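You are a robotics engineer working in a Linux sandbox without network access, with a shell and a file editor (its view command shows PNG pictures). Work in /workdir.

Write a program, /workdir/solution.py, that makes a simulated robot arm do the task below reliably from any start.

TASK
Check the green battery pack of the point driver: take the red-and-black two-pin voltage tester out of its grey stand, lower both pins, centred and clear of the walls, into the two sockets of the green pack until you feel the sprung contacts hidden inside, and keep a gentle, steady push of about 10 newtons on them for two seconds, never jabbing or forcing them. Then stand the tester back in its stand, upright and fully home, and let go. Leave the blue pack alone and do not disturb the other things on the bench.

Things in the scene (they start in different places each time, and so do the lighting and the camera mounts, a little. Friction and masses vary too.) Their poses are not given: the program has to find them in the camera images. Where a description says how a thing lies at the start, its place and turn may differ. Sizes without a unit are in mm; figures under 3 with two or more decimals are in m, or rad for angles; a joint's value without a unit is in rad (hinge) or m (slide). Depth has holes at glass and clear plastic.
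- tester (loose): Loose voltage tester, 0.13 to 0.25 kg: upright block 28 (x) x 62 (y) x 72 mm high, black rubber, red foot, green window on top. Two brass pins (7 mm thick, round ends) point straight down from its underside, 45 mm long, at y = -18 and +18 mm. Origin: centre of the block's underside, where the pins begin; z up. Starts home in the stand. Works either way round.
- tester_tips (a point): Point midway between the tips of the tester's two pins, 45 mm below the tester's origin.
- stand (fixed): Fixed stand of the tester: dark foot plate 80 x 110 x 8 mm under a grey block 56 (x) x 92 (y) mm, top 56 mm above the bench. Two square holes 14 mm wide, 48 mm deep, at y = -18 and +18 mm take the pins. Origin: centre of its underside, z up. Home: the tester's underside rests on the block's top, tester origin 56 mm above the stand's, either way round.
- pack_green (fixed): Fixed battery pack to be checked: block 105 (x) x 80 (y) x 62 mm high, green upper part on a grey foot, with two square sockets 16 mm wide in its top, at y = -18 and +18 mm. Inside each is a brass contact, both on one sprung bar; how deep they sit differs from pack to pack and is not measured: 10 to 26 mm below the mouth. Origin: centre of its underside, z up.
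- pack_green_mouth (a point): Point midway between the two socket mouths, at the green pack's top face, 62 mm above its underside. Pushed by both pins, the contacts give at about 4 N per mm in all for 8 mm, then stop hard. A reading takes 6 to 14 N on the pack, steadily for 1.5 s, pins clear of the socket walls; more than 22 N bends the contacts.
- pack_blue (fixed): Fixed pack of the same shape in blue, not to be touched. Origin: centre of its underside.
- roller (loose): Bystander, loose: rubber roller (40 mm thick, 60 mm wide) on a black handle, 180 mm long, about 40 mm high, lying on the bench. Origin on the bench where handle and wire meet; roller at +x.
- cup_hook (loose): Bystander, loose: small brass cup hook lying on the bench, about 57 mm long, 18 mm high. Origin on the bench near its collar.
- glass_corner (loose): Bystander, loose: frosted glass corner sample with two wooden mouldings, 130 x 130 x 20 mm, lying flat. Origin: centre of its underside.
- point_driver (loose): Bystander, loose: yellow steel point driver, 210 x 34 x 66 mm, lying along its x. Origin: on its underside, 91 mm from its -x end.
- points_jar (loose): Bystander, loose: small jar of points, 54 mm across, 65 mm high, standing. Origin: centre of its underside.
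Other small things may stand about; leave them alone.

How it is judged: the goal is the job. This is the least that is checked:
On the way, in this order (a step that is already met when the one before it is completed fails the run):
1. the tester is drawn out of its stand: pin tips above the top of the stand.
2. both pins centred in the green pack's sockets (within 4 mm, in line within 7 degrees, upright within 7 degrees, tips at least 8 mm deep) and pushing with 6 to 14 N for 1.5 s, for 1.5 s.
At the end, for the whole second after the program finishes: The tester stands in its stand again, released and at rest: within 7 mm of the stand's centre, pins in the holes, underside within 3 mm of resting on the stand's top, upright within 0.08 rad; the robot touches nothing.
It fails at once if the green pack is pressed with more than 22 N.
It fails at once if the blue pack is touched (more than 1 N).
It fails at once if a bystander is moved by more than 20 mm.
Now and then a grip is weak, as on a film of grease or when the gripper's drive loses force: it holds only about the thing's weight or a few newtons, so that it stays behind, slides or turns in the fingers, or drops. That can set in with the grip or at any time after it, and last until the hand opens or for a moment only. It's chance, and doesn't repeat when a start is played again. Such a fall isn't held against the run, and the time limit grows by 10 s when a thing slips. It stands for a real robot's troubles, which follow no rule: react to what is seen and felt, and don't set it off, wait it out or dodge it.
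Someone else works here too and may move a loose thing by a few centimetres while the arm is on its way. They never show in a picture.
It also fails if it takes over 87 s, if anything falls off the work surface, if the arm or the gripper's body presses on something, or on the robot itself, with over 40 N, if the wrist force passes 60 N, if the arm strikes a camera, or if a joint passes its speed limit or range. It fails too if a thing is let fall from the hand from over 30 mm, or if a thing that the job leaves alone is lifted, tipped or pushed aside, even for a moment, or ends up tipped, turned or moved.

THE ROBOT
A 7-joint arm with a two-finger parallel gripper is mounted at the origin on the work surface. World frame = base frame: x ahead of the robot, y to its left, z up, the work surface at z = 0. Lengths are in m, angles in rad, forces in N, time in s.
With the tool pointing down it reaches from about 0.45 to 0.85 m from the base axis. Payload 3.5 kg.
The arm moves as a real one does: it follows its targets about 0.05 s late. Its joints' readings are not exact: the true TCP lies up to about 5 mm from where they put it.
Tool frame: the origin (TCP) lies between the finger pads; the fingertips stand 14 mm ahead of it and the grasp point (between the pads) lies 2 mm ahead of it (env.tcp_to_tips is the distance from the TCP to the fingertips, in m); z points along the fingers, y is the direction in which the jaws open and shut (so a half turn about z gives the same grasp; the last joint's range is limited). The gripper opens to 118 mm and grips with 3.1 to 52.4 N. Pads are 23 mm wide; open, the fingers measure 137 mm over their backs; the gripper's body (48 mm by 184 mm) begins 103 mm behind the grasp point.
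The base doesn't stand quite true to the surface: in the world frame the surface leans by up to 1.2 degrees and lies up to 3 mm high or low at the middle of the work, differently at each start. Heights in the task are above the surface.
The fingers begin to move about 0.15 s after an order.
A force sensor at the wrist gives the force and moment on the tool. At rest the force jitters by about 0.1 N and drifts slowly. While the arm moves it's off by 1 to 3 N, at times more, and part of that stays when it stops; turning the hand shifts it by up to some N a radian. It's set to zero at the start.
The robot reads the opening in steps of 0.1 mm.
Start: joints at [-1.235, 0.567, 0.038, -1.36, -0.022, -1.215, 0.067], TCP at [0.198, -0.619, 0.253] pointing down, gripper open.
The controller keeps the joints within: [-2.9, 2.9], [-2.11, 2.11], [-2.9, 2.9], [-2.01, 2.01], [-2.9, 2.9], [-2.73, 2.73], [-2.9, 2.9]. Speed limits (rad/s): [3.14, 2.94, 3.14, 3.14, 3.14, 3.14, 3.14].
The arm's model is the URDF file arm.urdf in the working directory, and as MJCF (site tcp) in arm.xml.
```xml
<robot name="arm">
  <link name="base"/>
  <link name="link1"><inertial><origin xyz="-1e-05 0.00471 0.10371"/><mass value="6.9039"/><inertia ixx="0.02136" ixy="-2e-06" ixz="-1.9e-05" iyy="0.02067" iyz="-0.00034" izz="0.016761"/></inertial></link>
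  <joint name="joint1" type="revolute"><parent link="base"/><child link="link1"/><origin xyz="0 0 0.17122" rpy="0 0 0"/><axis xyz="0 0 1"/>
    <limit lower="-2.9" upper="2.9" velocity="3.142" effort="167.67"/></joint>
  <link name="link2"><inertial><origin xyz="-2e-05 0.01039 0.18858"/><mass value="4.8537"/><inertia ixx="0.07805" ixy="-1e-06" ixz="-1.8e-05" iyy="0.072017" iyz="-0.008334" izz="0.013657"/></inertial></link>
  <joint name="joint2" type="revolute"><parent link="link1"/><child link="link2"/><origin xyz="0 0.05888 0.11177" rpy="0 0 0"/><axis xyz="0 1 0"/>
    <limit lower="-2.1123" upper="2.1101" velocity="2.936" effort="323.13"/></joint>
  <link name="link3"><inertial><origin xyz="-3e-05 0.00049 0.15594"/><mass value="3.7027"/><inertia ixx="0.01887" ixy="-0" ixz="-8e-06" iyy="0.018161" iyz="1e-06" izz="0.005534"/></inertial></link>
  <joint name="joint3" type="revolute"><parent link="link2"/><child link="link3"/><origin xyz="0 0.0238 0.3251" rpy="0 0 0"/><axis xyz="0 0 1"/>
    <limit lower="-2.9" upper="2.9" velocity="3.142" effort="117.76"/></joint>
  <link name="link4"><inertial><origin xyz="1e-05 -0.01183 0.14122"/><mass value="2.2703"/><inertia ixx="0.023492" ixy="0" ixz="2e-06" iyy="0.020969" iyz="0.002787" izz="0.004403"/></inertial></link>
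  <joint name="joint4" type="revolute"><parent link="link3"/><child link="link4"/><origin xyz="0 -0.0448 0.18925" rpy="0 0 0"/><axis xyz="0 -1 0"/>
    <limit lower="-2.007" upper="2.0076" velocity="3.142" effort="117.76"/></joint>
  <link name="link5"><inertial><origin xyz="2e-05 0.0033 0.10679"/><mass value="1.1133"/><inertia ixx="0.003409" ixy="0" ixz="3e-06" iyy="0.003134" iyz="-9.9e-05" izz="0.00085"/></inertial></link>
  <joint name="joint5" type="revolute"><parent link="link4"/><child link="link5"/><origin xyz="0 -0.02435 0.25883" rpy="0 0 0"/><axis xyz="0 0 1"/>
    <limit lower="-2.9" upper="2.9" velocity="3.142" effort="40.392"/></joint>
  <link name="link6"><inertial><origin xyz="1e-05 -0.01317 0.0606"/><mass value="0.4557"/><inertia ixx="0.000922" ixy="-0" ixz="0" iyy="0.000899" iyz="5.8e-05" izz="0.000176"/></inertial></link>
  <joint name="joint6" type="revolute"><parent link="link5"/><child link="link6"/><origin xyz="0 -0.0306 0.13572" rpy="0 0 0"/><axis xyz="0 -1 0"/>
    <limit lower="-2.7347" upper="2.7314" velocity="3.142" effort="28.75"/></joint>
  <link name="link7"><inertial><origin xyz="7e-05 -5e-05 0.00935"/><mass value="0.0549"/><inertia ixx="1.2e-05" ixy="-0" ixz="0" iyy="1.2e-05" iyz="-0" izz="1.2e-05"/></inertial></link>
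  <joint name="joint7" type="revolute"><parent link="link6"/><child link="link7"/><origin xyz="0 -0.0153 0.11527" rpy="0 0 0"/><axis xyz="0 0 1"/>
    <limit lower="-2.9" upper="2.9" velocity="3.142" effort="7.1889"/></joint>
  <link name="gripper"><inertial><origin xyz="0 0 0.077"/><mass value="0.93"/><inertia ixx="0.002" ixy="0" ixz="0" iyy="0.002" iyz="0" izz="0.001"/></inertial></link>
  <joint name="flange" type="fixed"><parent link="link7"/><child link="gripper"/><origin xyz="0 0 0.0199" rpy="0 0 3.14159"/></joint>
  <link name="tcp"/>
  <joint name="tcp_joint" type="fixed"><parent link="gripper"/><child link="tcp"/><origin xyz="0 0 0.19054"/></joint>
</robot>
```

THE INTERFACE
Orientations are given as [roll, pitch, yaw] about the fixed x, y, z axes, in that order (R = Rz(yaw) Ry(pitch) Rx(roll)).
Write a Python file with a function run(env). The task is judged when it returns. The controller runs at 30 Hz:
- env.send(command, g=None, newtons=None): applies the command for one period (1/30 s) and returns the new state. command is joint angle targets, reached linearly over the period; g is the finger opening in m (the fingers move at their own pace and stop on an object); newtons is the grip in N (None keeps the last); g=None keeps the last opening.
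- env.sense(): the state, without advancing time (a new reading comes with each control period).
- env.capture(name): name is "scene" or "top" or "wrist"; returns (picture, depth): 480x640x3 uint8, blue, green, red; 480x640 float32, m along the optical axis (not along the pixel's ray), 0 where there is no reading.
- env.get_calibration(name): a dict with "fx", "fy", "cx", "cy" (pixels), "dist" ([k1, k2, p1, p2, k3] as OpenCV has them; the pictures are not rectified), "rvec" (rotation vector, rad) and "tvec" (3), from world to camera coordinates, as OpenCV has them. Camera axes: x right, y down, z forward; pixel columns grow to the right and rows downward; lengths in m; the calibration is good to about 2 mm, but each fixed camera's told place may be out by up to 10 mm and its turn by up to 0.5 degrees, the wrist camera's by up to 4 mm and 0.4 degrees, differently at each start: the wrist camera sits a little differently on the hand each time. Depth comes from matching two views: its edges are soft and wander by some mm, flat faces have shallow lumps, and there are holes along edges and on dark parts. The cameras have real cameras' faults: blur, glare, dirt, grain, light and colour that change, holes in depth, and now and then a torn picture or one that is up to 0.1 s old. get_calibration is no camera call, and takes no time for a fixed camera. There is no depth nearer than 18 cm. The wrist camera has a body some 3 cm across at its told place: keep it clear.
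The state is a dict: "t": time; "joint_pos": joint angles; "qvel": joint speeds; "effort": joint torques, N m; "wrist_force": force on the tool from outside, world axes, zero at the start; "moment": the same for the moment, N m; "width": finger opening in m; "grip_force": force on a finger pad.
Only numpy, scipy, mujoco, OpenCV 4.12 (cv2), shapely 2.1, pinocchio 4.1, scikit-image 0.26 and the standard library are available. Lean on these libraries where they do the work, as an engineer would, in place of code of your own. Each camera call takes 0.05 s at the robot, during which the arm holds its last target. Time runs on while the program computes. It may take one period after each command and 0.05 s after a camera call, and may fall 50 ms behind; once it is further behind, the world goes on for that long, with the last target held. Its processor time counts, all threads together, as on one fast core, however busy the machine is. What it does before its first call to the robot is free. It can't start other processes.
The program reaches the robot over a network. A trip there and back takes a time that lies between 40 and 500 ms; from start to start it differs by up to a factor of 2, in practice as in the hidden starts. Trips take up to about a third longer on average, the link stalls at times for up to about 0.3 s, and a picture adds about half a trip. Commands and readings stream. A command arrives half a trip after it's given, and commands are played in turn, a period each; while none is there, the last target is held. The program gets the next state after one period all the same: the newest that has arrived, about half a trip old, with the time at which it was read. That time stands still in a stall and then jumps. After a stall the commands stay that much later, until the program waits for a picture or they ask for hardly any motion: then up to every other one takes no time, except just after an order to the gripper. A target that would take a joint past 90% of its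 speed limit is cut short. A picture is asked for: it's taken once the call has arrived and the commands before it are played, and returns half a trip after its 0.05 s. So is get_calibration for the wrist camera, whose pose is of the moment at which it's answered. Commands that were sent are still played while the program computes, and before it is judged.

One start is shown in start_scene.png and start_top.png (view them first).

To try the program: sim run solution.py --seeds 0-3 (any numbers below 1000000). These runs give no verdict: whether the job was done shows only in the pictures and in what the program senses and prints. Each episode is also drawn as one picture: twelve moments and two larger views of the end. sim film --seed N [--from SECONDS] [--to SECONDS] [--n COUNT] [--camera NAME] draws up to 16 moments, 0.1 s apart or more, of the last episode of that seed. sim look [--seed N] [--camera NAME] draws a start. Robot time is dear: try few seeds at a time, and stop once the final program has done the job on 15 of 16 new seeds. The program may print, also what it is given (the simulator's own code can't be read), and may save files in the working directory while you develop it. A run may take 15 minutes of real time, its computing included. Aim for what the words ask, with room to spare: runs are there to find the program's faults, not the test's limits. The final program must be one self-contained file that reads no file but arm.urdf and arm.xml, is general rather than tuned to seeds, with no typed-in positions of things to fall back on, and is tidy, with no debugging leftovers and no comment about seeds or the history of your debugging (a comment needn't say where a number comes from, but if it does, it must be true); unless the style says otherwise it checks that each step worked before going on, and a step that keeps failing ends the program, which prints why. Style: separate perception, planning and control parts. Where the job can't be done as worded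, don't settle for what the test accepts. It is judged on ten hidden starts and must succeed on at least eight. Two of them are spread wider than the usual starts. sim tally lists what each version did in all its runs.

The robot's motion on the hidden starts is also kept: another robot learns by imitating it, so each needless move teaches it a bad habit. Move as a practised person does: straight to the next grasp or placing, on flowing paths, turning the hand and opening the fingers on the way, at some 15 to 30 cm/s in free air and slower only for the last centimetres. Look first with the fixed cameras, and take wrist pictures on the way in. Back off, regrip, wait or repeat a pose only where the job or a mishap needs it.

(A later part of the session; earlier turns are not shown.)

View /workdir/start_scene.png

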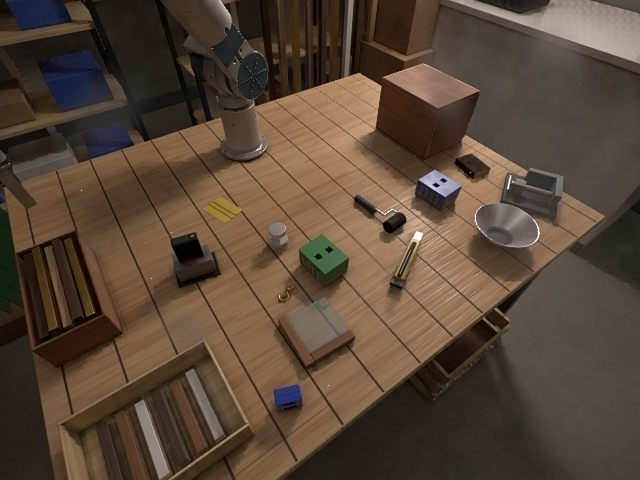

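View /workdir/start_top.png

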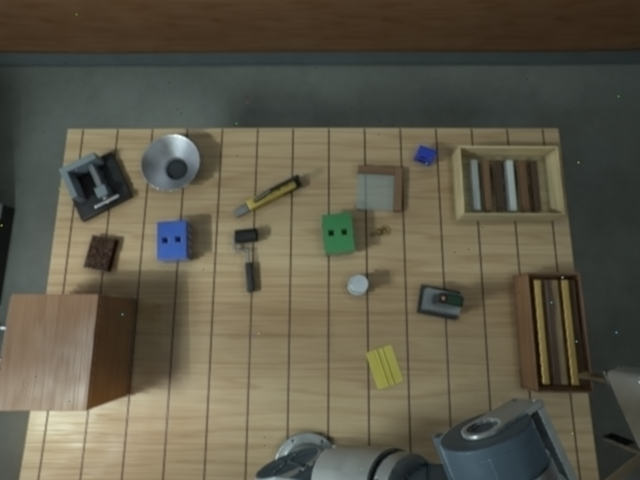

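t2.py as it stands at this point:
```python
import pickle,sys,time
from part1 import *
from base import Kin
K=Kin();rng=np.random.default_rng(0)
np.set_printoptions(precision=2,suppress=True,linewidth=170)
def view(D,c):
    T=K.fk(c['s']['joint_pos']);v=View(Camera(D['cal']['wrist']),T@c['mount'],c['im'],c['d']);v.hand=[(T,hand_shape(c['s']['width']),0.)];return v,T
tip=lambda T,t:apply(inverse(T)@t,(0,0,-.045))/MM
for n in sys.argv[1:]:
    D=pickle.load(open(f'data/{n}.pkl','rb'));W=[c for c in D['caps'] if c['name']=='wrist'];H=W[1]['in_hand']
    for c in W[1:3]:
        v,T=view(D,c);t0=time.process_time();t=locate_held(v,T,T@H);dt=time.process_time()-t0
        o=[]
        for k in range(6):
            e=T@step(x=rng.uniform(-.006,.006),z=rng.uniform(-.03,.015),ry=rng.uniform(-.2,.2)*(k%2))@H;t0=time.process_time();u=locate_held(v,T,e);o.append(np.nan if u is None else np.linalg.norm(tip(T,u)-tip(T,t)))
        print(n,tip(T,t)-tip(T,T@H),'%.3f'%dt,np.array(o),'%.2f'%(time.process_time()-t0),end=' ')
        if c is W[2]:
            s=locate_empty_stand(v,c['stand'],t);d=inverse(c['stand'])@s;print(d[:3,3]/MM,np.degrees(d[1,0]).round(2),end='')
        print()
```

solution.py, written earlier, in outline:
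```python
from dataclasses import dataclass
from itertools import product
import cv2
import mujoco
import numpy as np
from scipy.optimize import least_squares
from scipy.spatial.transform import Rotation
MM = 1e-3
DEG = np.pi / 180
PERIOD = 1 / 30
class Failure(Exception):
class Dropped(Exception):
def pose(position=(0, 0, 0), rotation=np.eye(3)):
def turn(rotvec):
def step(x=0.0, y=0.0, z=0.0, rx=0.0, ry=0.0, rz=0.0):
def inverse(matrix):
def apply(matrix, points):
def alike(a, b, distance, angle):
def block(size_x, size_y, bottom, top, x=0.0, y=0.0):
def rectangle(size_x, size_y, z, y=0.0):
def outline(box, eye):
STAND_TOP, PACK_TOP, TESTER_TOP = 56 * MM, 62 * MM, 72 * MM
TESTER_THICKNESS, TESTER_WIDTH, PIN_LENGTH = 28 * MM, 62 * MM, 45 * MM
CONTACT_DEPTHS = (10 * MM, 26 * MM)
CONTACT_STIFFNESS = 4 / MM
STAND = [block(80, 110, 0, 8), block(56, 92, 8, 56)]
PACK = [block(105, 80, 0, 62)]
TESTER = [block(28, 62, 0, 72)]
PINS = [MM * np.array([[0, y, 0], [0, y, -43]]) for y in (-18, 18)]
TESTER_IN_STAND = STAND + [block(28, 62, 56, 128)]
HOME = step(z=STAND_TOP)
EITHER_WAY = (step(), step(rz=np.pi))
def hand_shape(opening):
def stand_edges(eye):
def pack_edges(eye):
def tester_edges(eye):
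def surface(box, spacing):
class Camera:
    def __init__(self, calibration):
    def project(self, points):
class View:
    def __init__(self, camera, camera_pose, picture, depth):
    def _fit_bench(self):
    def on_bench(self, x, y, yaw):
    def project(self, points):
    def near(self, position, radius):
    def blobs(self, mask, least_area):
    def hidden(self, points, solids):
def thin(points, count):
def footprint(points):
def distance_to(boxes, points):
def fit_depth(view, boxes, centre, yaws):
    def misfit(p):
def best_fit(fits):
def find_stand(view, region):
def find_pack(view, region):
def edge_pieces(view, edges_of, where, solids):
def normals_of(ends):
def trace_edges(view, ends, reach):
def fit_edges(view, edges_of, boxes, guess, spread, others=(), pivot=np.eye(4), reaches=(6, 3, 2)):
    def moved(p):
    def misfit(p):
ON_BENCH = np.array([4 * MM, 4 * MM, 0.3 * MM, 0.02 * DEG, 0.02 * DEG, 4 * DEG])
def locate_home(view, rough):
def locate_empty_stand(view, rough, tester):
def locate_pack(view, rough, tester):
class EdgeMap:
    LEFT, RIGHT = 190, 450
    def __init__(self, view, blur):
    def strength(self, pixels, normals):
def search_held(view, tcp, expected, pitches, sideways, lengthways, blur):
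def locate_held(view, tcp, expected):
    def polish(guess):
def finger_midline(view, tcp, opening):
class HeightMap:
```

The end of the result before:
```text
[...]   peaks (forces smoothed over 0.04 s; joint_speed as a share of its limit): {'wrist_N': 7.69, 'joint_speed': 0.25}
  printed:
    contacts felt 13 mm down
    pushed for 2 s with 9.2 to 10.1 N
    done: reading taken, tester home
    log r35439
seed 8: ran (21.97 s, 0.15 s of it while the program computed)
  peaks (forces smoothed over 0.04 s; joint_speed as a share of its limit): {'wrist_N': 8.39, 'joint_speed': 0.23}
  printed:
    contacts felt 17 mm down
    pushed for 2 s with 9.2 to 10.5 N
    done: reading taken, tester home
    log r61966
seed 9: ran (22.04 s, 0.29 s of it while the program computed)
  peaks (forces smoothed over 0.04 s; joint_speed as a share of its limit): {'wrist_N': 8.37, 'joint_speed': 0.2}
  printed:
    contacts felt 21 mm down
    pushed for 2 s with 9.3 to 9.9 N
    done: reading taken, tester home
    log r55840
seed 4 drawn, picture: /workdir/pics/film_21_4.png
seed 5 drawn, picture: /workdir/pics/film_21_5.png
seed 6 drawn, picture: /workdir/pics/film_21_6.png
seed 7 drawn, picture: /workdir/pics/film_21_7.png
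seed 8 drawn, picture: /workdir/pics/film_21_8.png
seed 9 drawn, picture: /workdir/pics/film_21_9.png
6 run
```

```bash
cd /workdir; python plot.py r92024 r00241 r35439;  OMP_NUM_THREADS=1 python t2.py r50673 r92024 r00241 r35439 r61966 r55840
```

View /workdir/pics/a.png

View /workdir/pics/film_21_5.png

```text
r50673 [ 0.29 -0.67  0.34] 0.116 [0.07 0.14 0.04 0.15 0.22 0.39] 0.39 
r50673 [ 0.5  -0.64  0.04] 0.053 [0.03 0.69 0.13 0.23 0.21 0.08] 0.30 [-0.34 -0.02  0.61] -0.1
r92024 [ 0.5  -0.34 -0.83] 0.044 [0.21 0.03 0.1  0.2  0.79 0.2 ] 0.26 
r92024 [ 0.59 -0.35 -0.77] 0.029 [0.24 0.09 0.11 0.18 0.06 0.16] 0.31 [0.11 0.08 0.28] 0.02
r00241 [ 0.78 -0.16 -0.9 ] 0.029 [0.14 0.09 0.58 0.16 0.06 0.14] 0.36 
r00241 [ 0.88 -0.17 -0.69] 0.044 [0.19 0.   0.05 0.53 0.04 0.11] 0.28 [-0.33 -0.57 -0.21] -0.01
r35439 [ 0.95 -0.11  0.15] 0.027 [0.03 0.06 0.07 0.05 0.04 0.07] 0.26 
r35439 [ 1.08 -0.1  -0.32] 0.027 [0.12 0.11 0.14 0.26 0.04 0.21] 0.28 [ 0.02 -0.23 -0.83] -0.47
r61966 [ 0.47 -0.69  0.04] 0.030 [0.11 0.21 0.2  0.08 0.06 0.11] 0.27 
r61966 [ 0.05 -0.71 -0.2 ] 0.028 [0.22 0.28 0.25 0.34 0.16 0.28] 0.34 [-0.09 -0.16  0.28] -0.11
r55840 [-0.16 -0.09 -0.42] 0.037 [0.07 0.03 0.14 0.25 0.05 0.06] 0.30 
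r55840 [-0.12  0.02 -0.29] 0.034 [0.05 0.06 0.04 0.09 0.2  0.08] 0.28 [-0.03  0.59  0.28] -0.08
```

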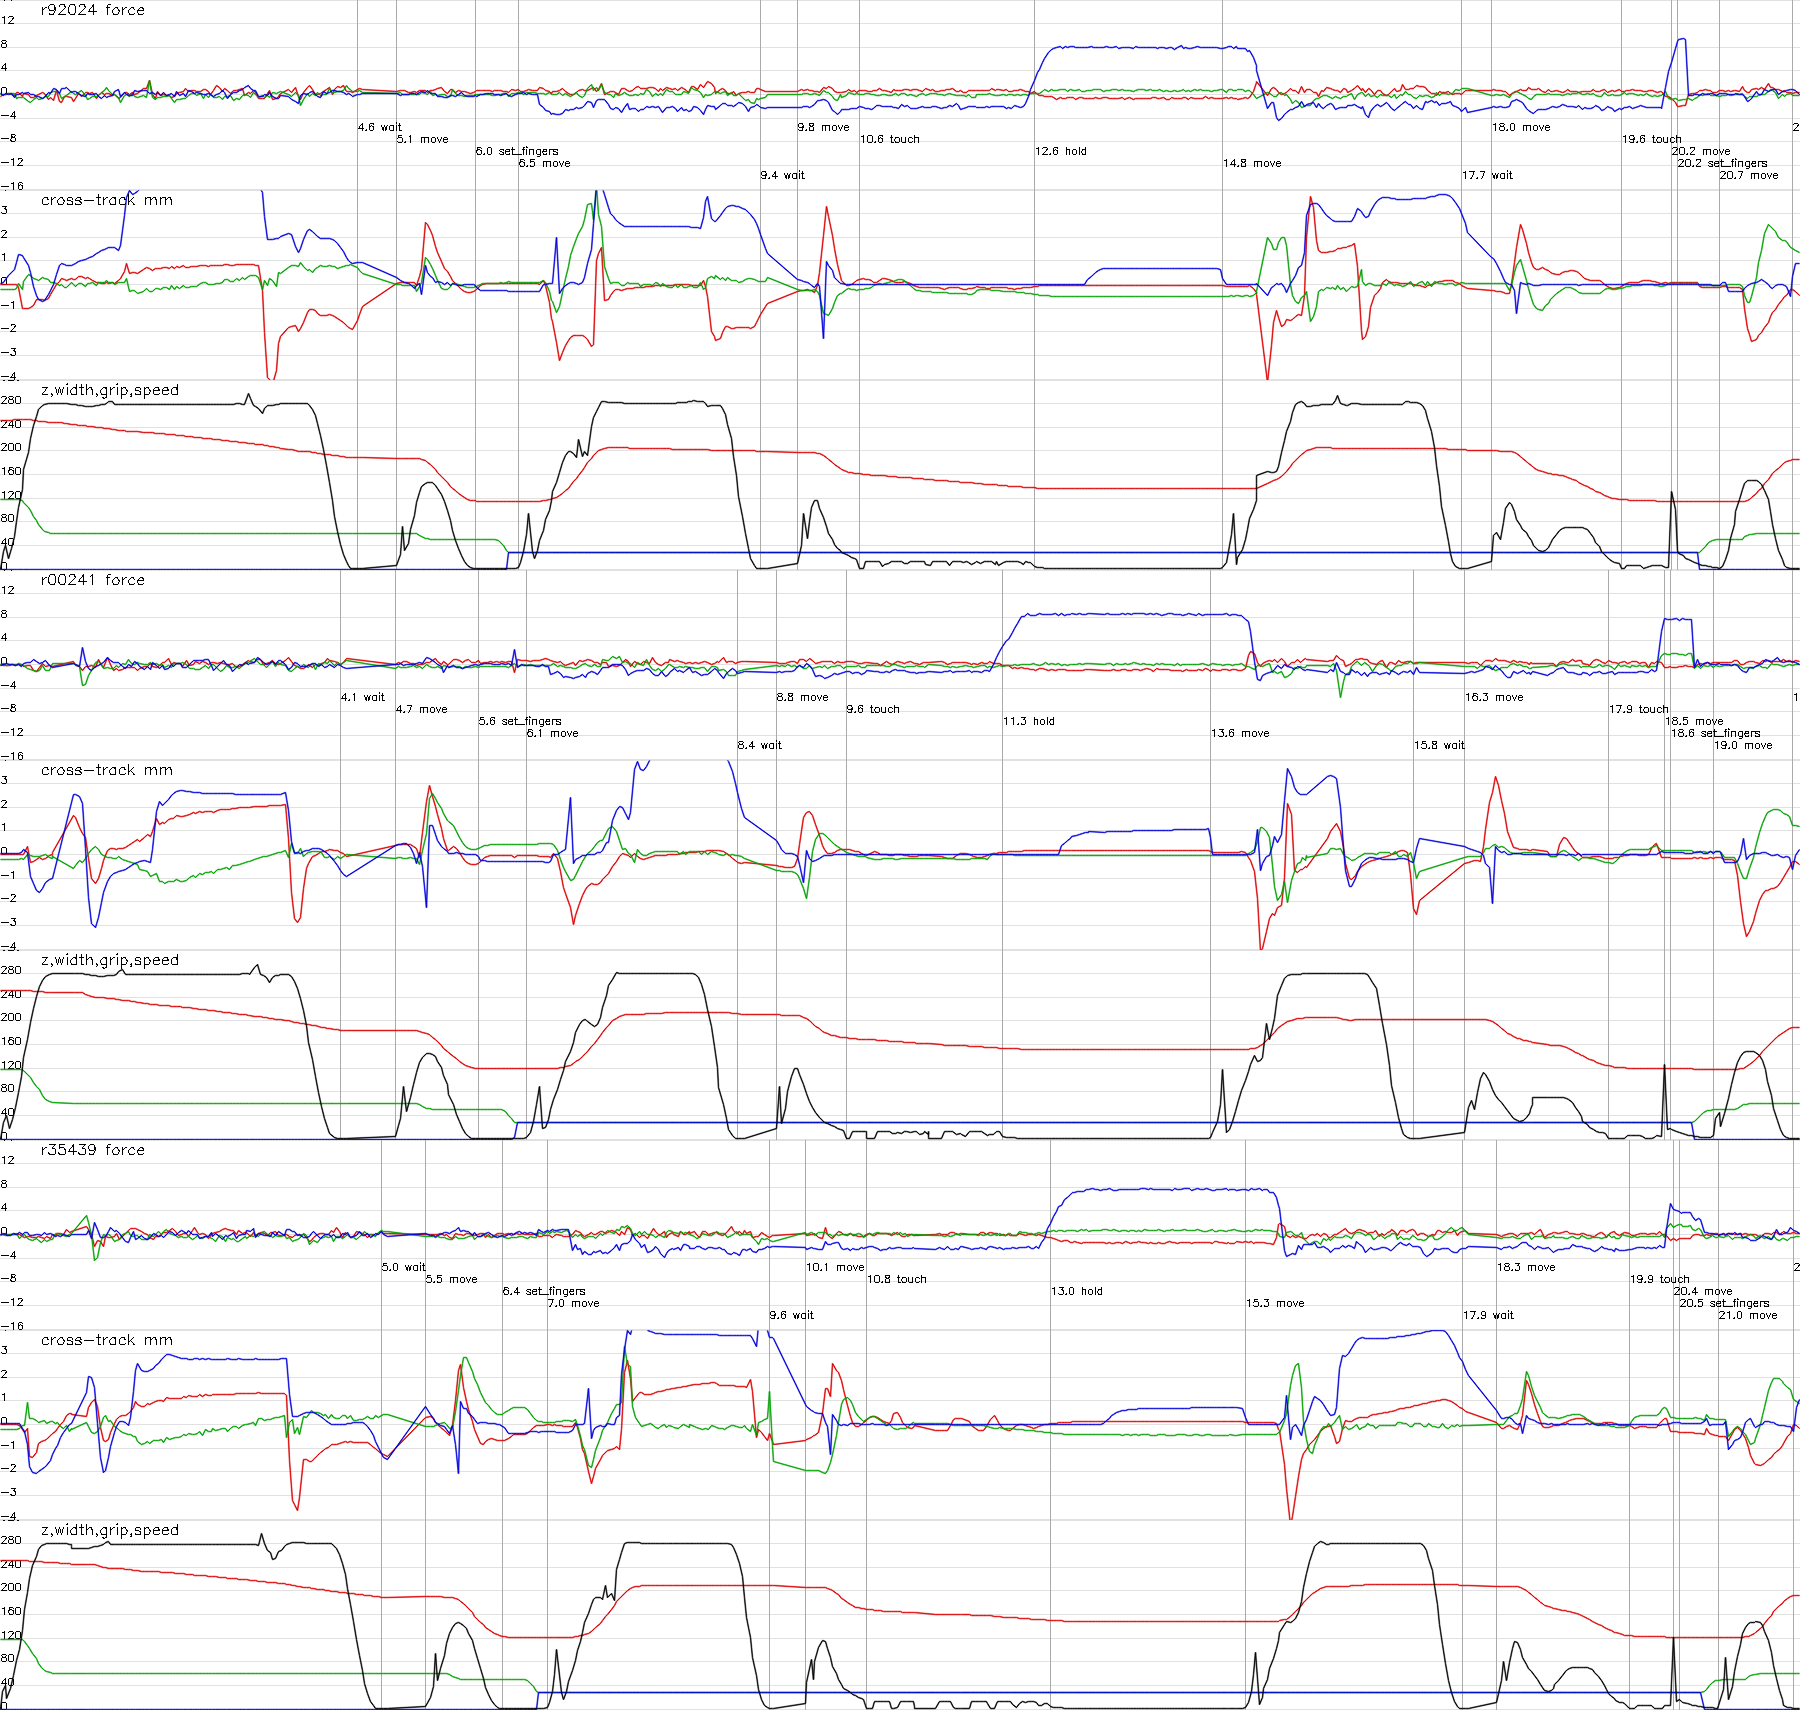

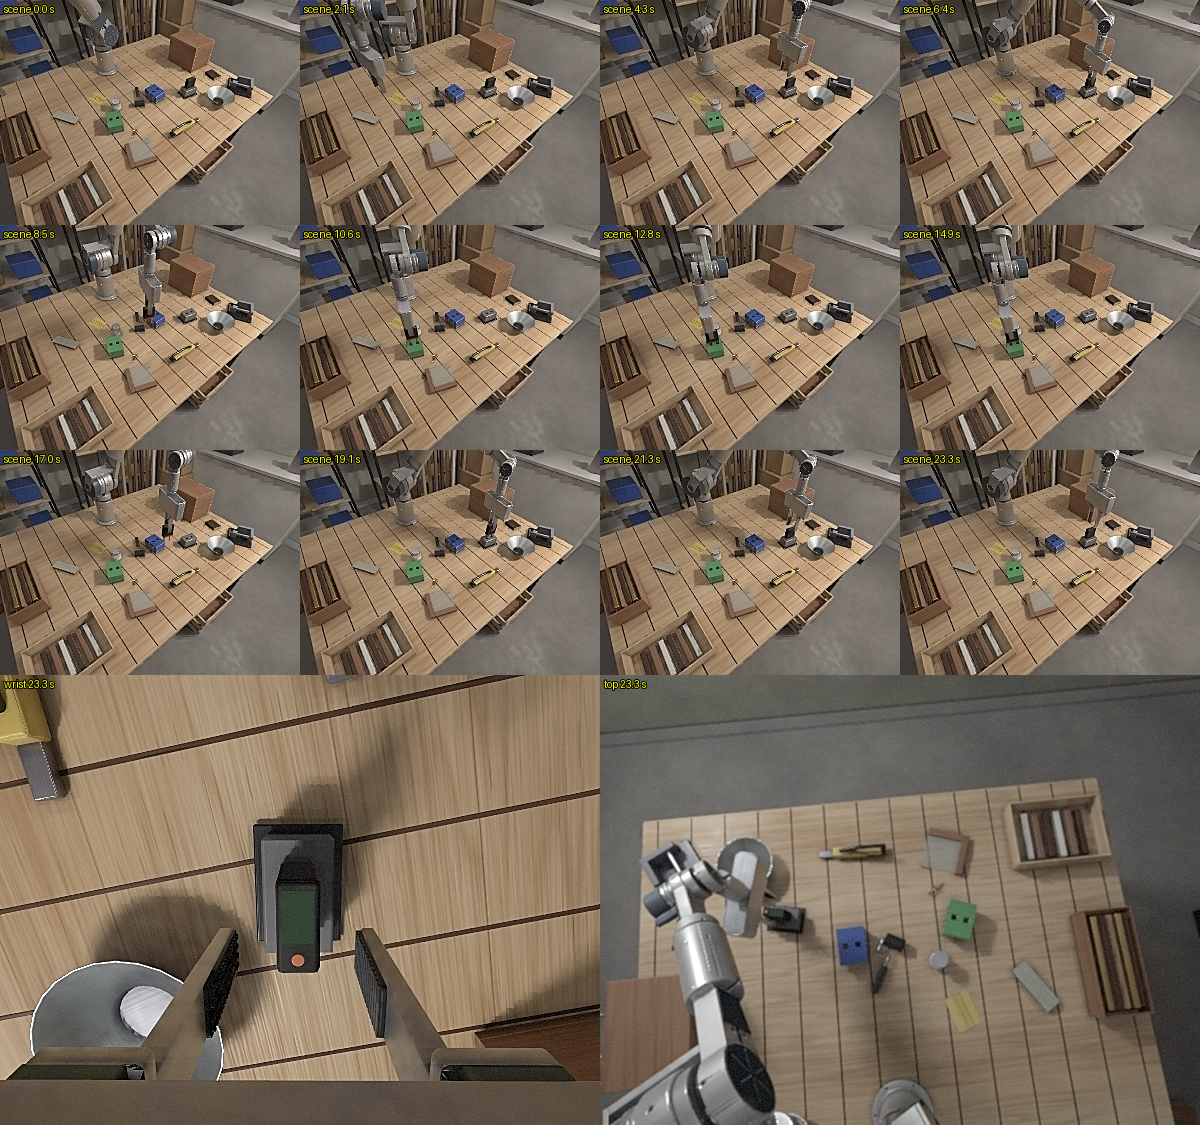

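```bash
cd /workdir; cat > dev_tip.py <<'E'
import pickle,sys
from solution import *
K=Kinematics();np.set_printoptions(precision=1,suppress=True,linewidth=170)
for n in sys.argv[1:]:
    D=pickle.load(open(f'data/{n}.pkl','rb'));L=D['log'];H=D['in_hand'];o=[]
    P=np.array([apply(K.tcp(l[3]['joint_pos'])@H,(0,0,-.045)) for l in L]);tags=np.array([l[0] for l in L]);F=np.array([l[3]['wrist_force'] for l in L])
    for nm,W,top,sel in (('out stand',D['stand'],.056,lambda t:t.startswith('measure/carry')),('in pack',D['pack'],.062,lambda t:t.startswith('measure') and 'carry' not in t),('out pack',D['pack'],.062,lambda t:('back/carry' in t)),('in stand',D['stand'],.056,lambda t:'back' in t and 'carry' not in t and ('lower' in t or 'touch' in t))):
        Q=apply(inverse(W),P);m=np.array([sel(t) for t in tags])&(Q[:,2]<top-.002)&(np.abs(Q[:,:2]).max(1)<.03)
        o.append('%s %s F%.1f'%(nm,np.abs(Q[m,:2]).max(0)*1e3,np.linalg.norm(F[m,:2],axis=1).max()))
    print(n,*o)
E
python dev_tip.py r92610 r75443 r00622 r64891 r50673 r92024 r00241 r35439 r61966 r55840
```

```text
r92610 out stand [1.7 2.2] F2.1 in pack [0.6 0.7] F1.9 out pack [5.1 3.7] F2.2 in stand [0.5 0.6] F2.0
r75443 out stand [3.5 2.1] F2.5 in pack [0.3 1.1] F2.2 out pack [4.1 1.3] F2.3 in stand [1.  0.3] F2.3
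r00622 out stand [3.2 4.4] F1.5 in pack [0.6 3.4] F2.5 out pack [4.7 3.4] F2.5 in stand [0.8 0.4] F1.2
r64891 out stand [3.8 1.3] F2.8 in pack [0.4 0.5] F2.2 out pack [4.7 3. ] F2.2 in stand [0.8 0.3] F1.7
r50673 out stand [2.1 1. ] F1.5 in pack [0.3 0.3] F2.1 out pack [3.9 1.2] F2.0 in stand [0.9 0.2] F2.6
r92024 out stand [1.9 1.7] F1.2 in pack [0.2 0.6] F1.1 out pack [4.  0.6] F2.3 in stand [0.6 0.6] F1.5
r00241 out stand [1.3 2.3] F1.0 in pack [0.3 0.3] F1.2 out pack [3.8 0.6] F2.2 in stand [1.  1.1] F2.0
r35439 out stand [0.8 3. ] F0.8 in pack [0.4 0.5] F1.7 out pack [3.6 1.9] F1.9 in stand [0.3 1.1] F2.1
r61966 out stand [1.3 1.3] F0.8 in pack [0.3 0.6] F2.4 out pack [3.2 2.6] F2.3 in stand [1.1 0.8] F1.7
r55840 out stand [1.5 0.6] F1.0 in pack [0.5 0.6] F1.9 out pack [3.8 0.6] F1.6 in stand [1.  1.1] F2.7
```

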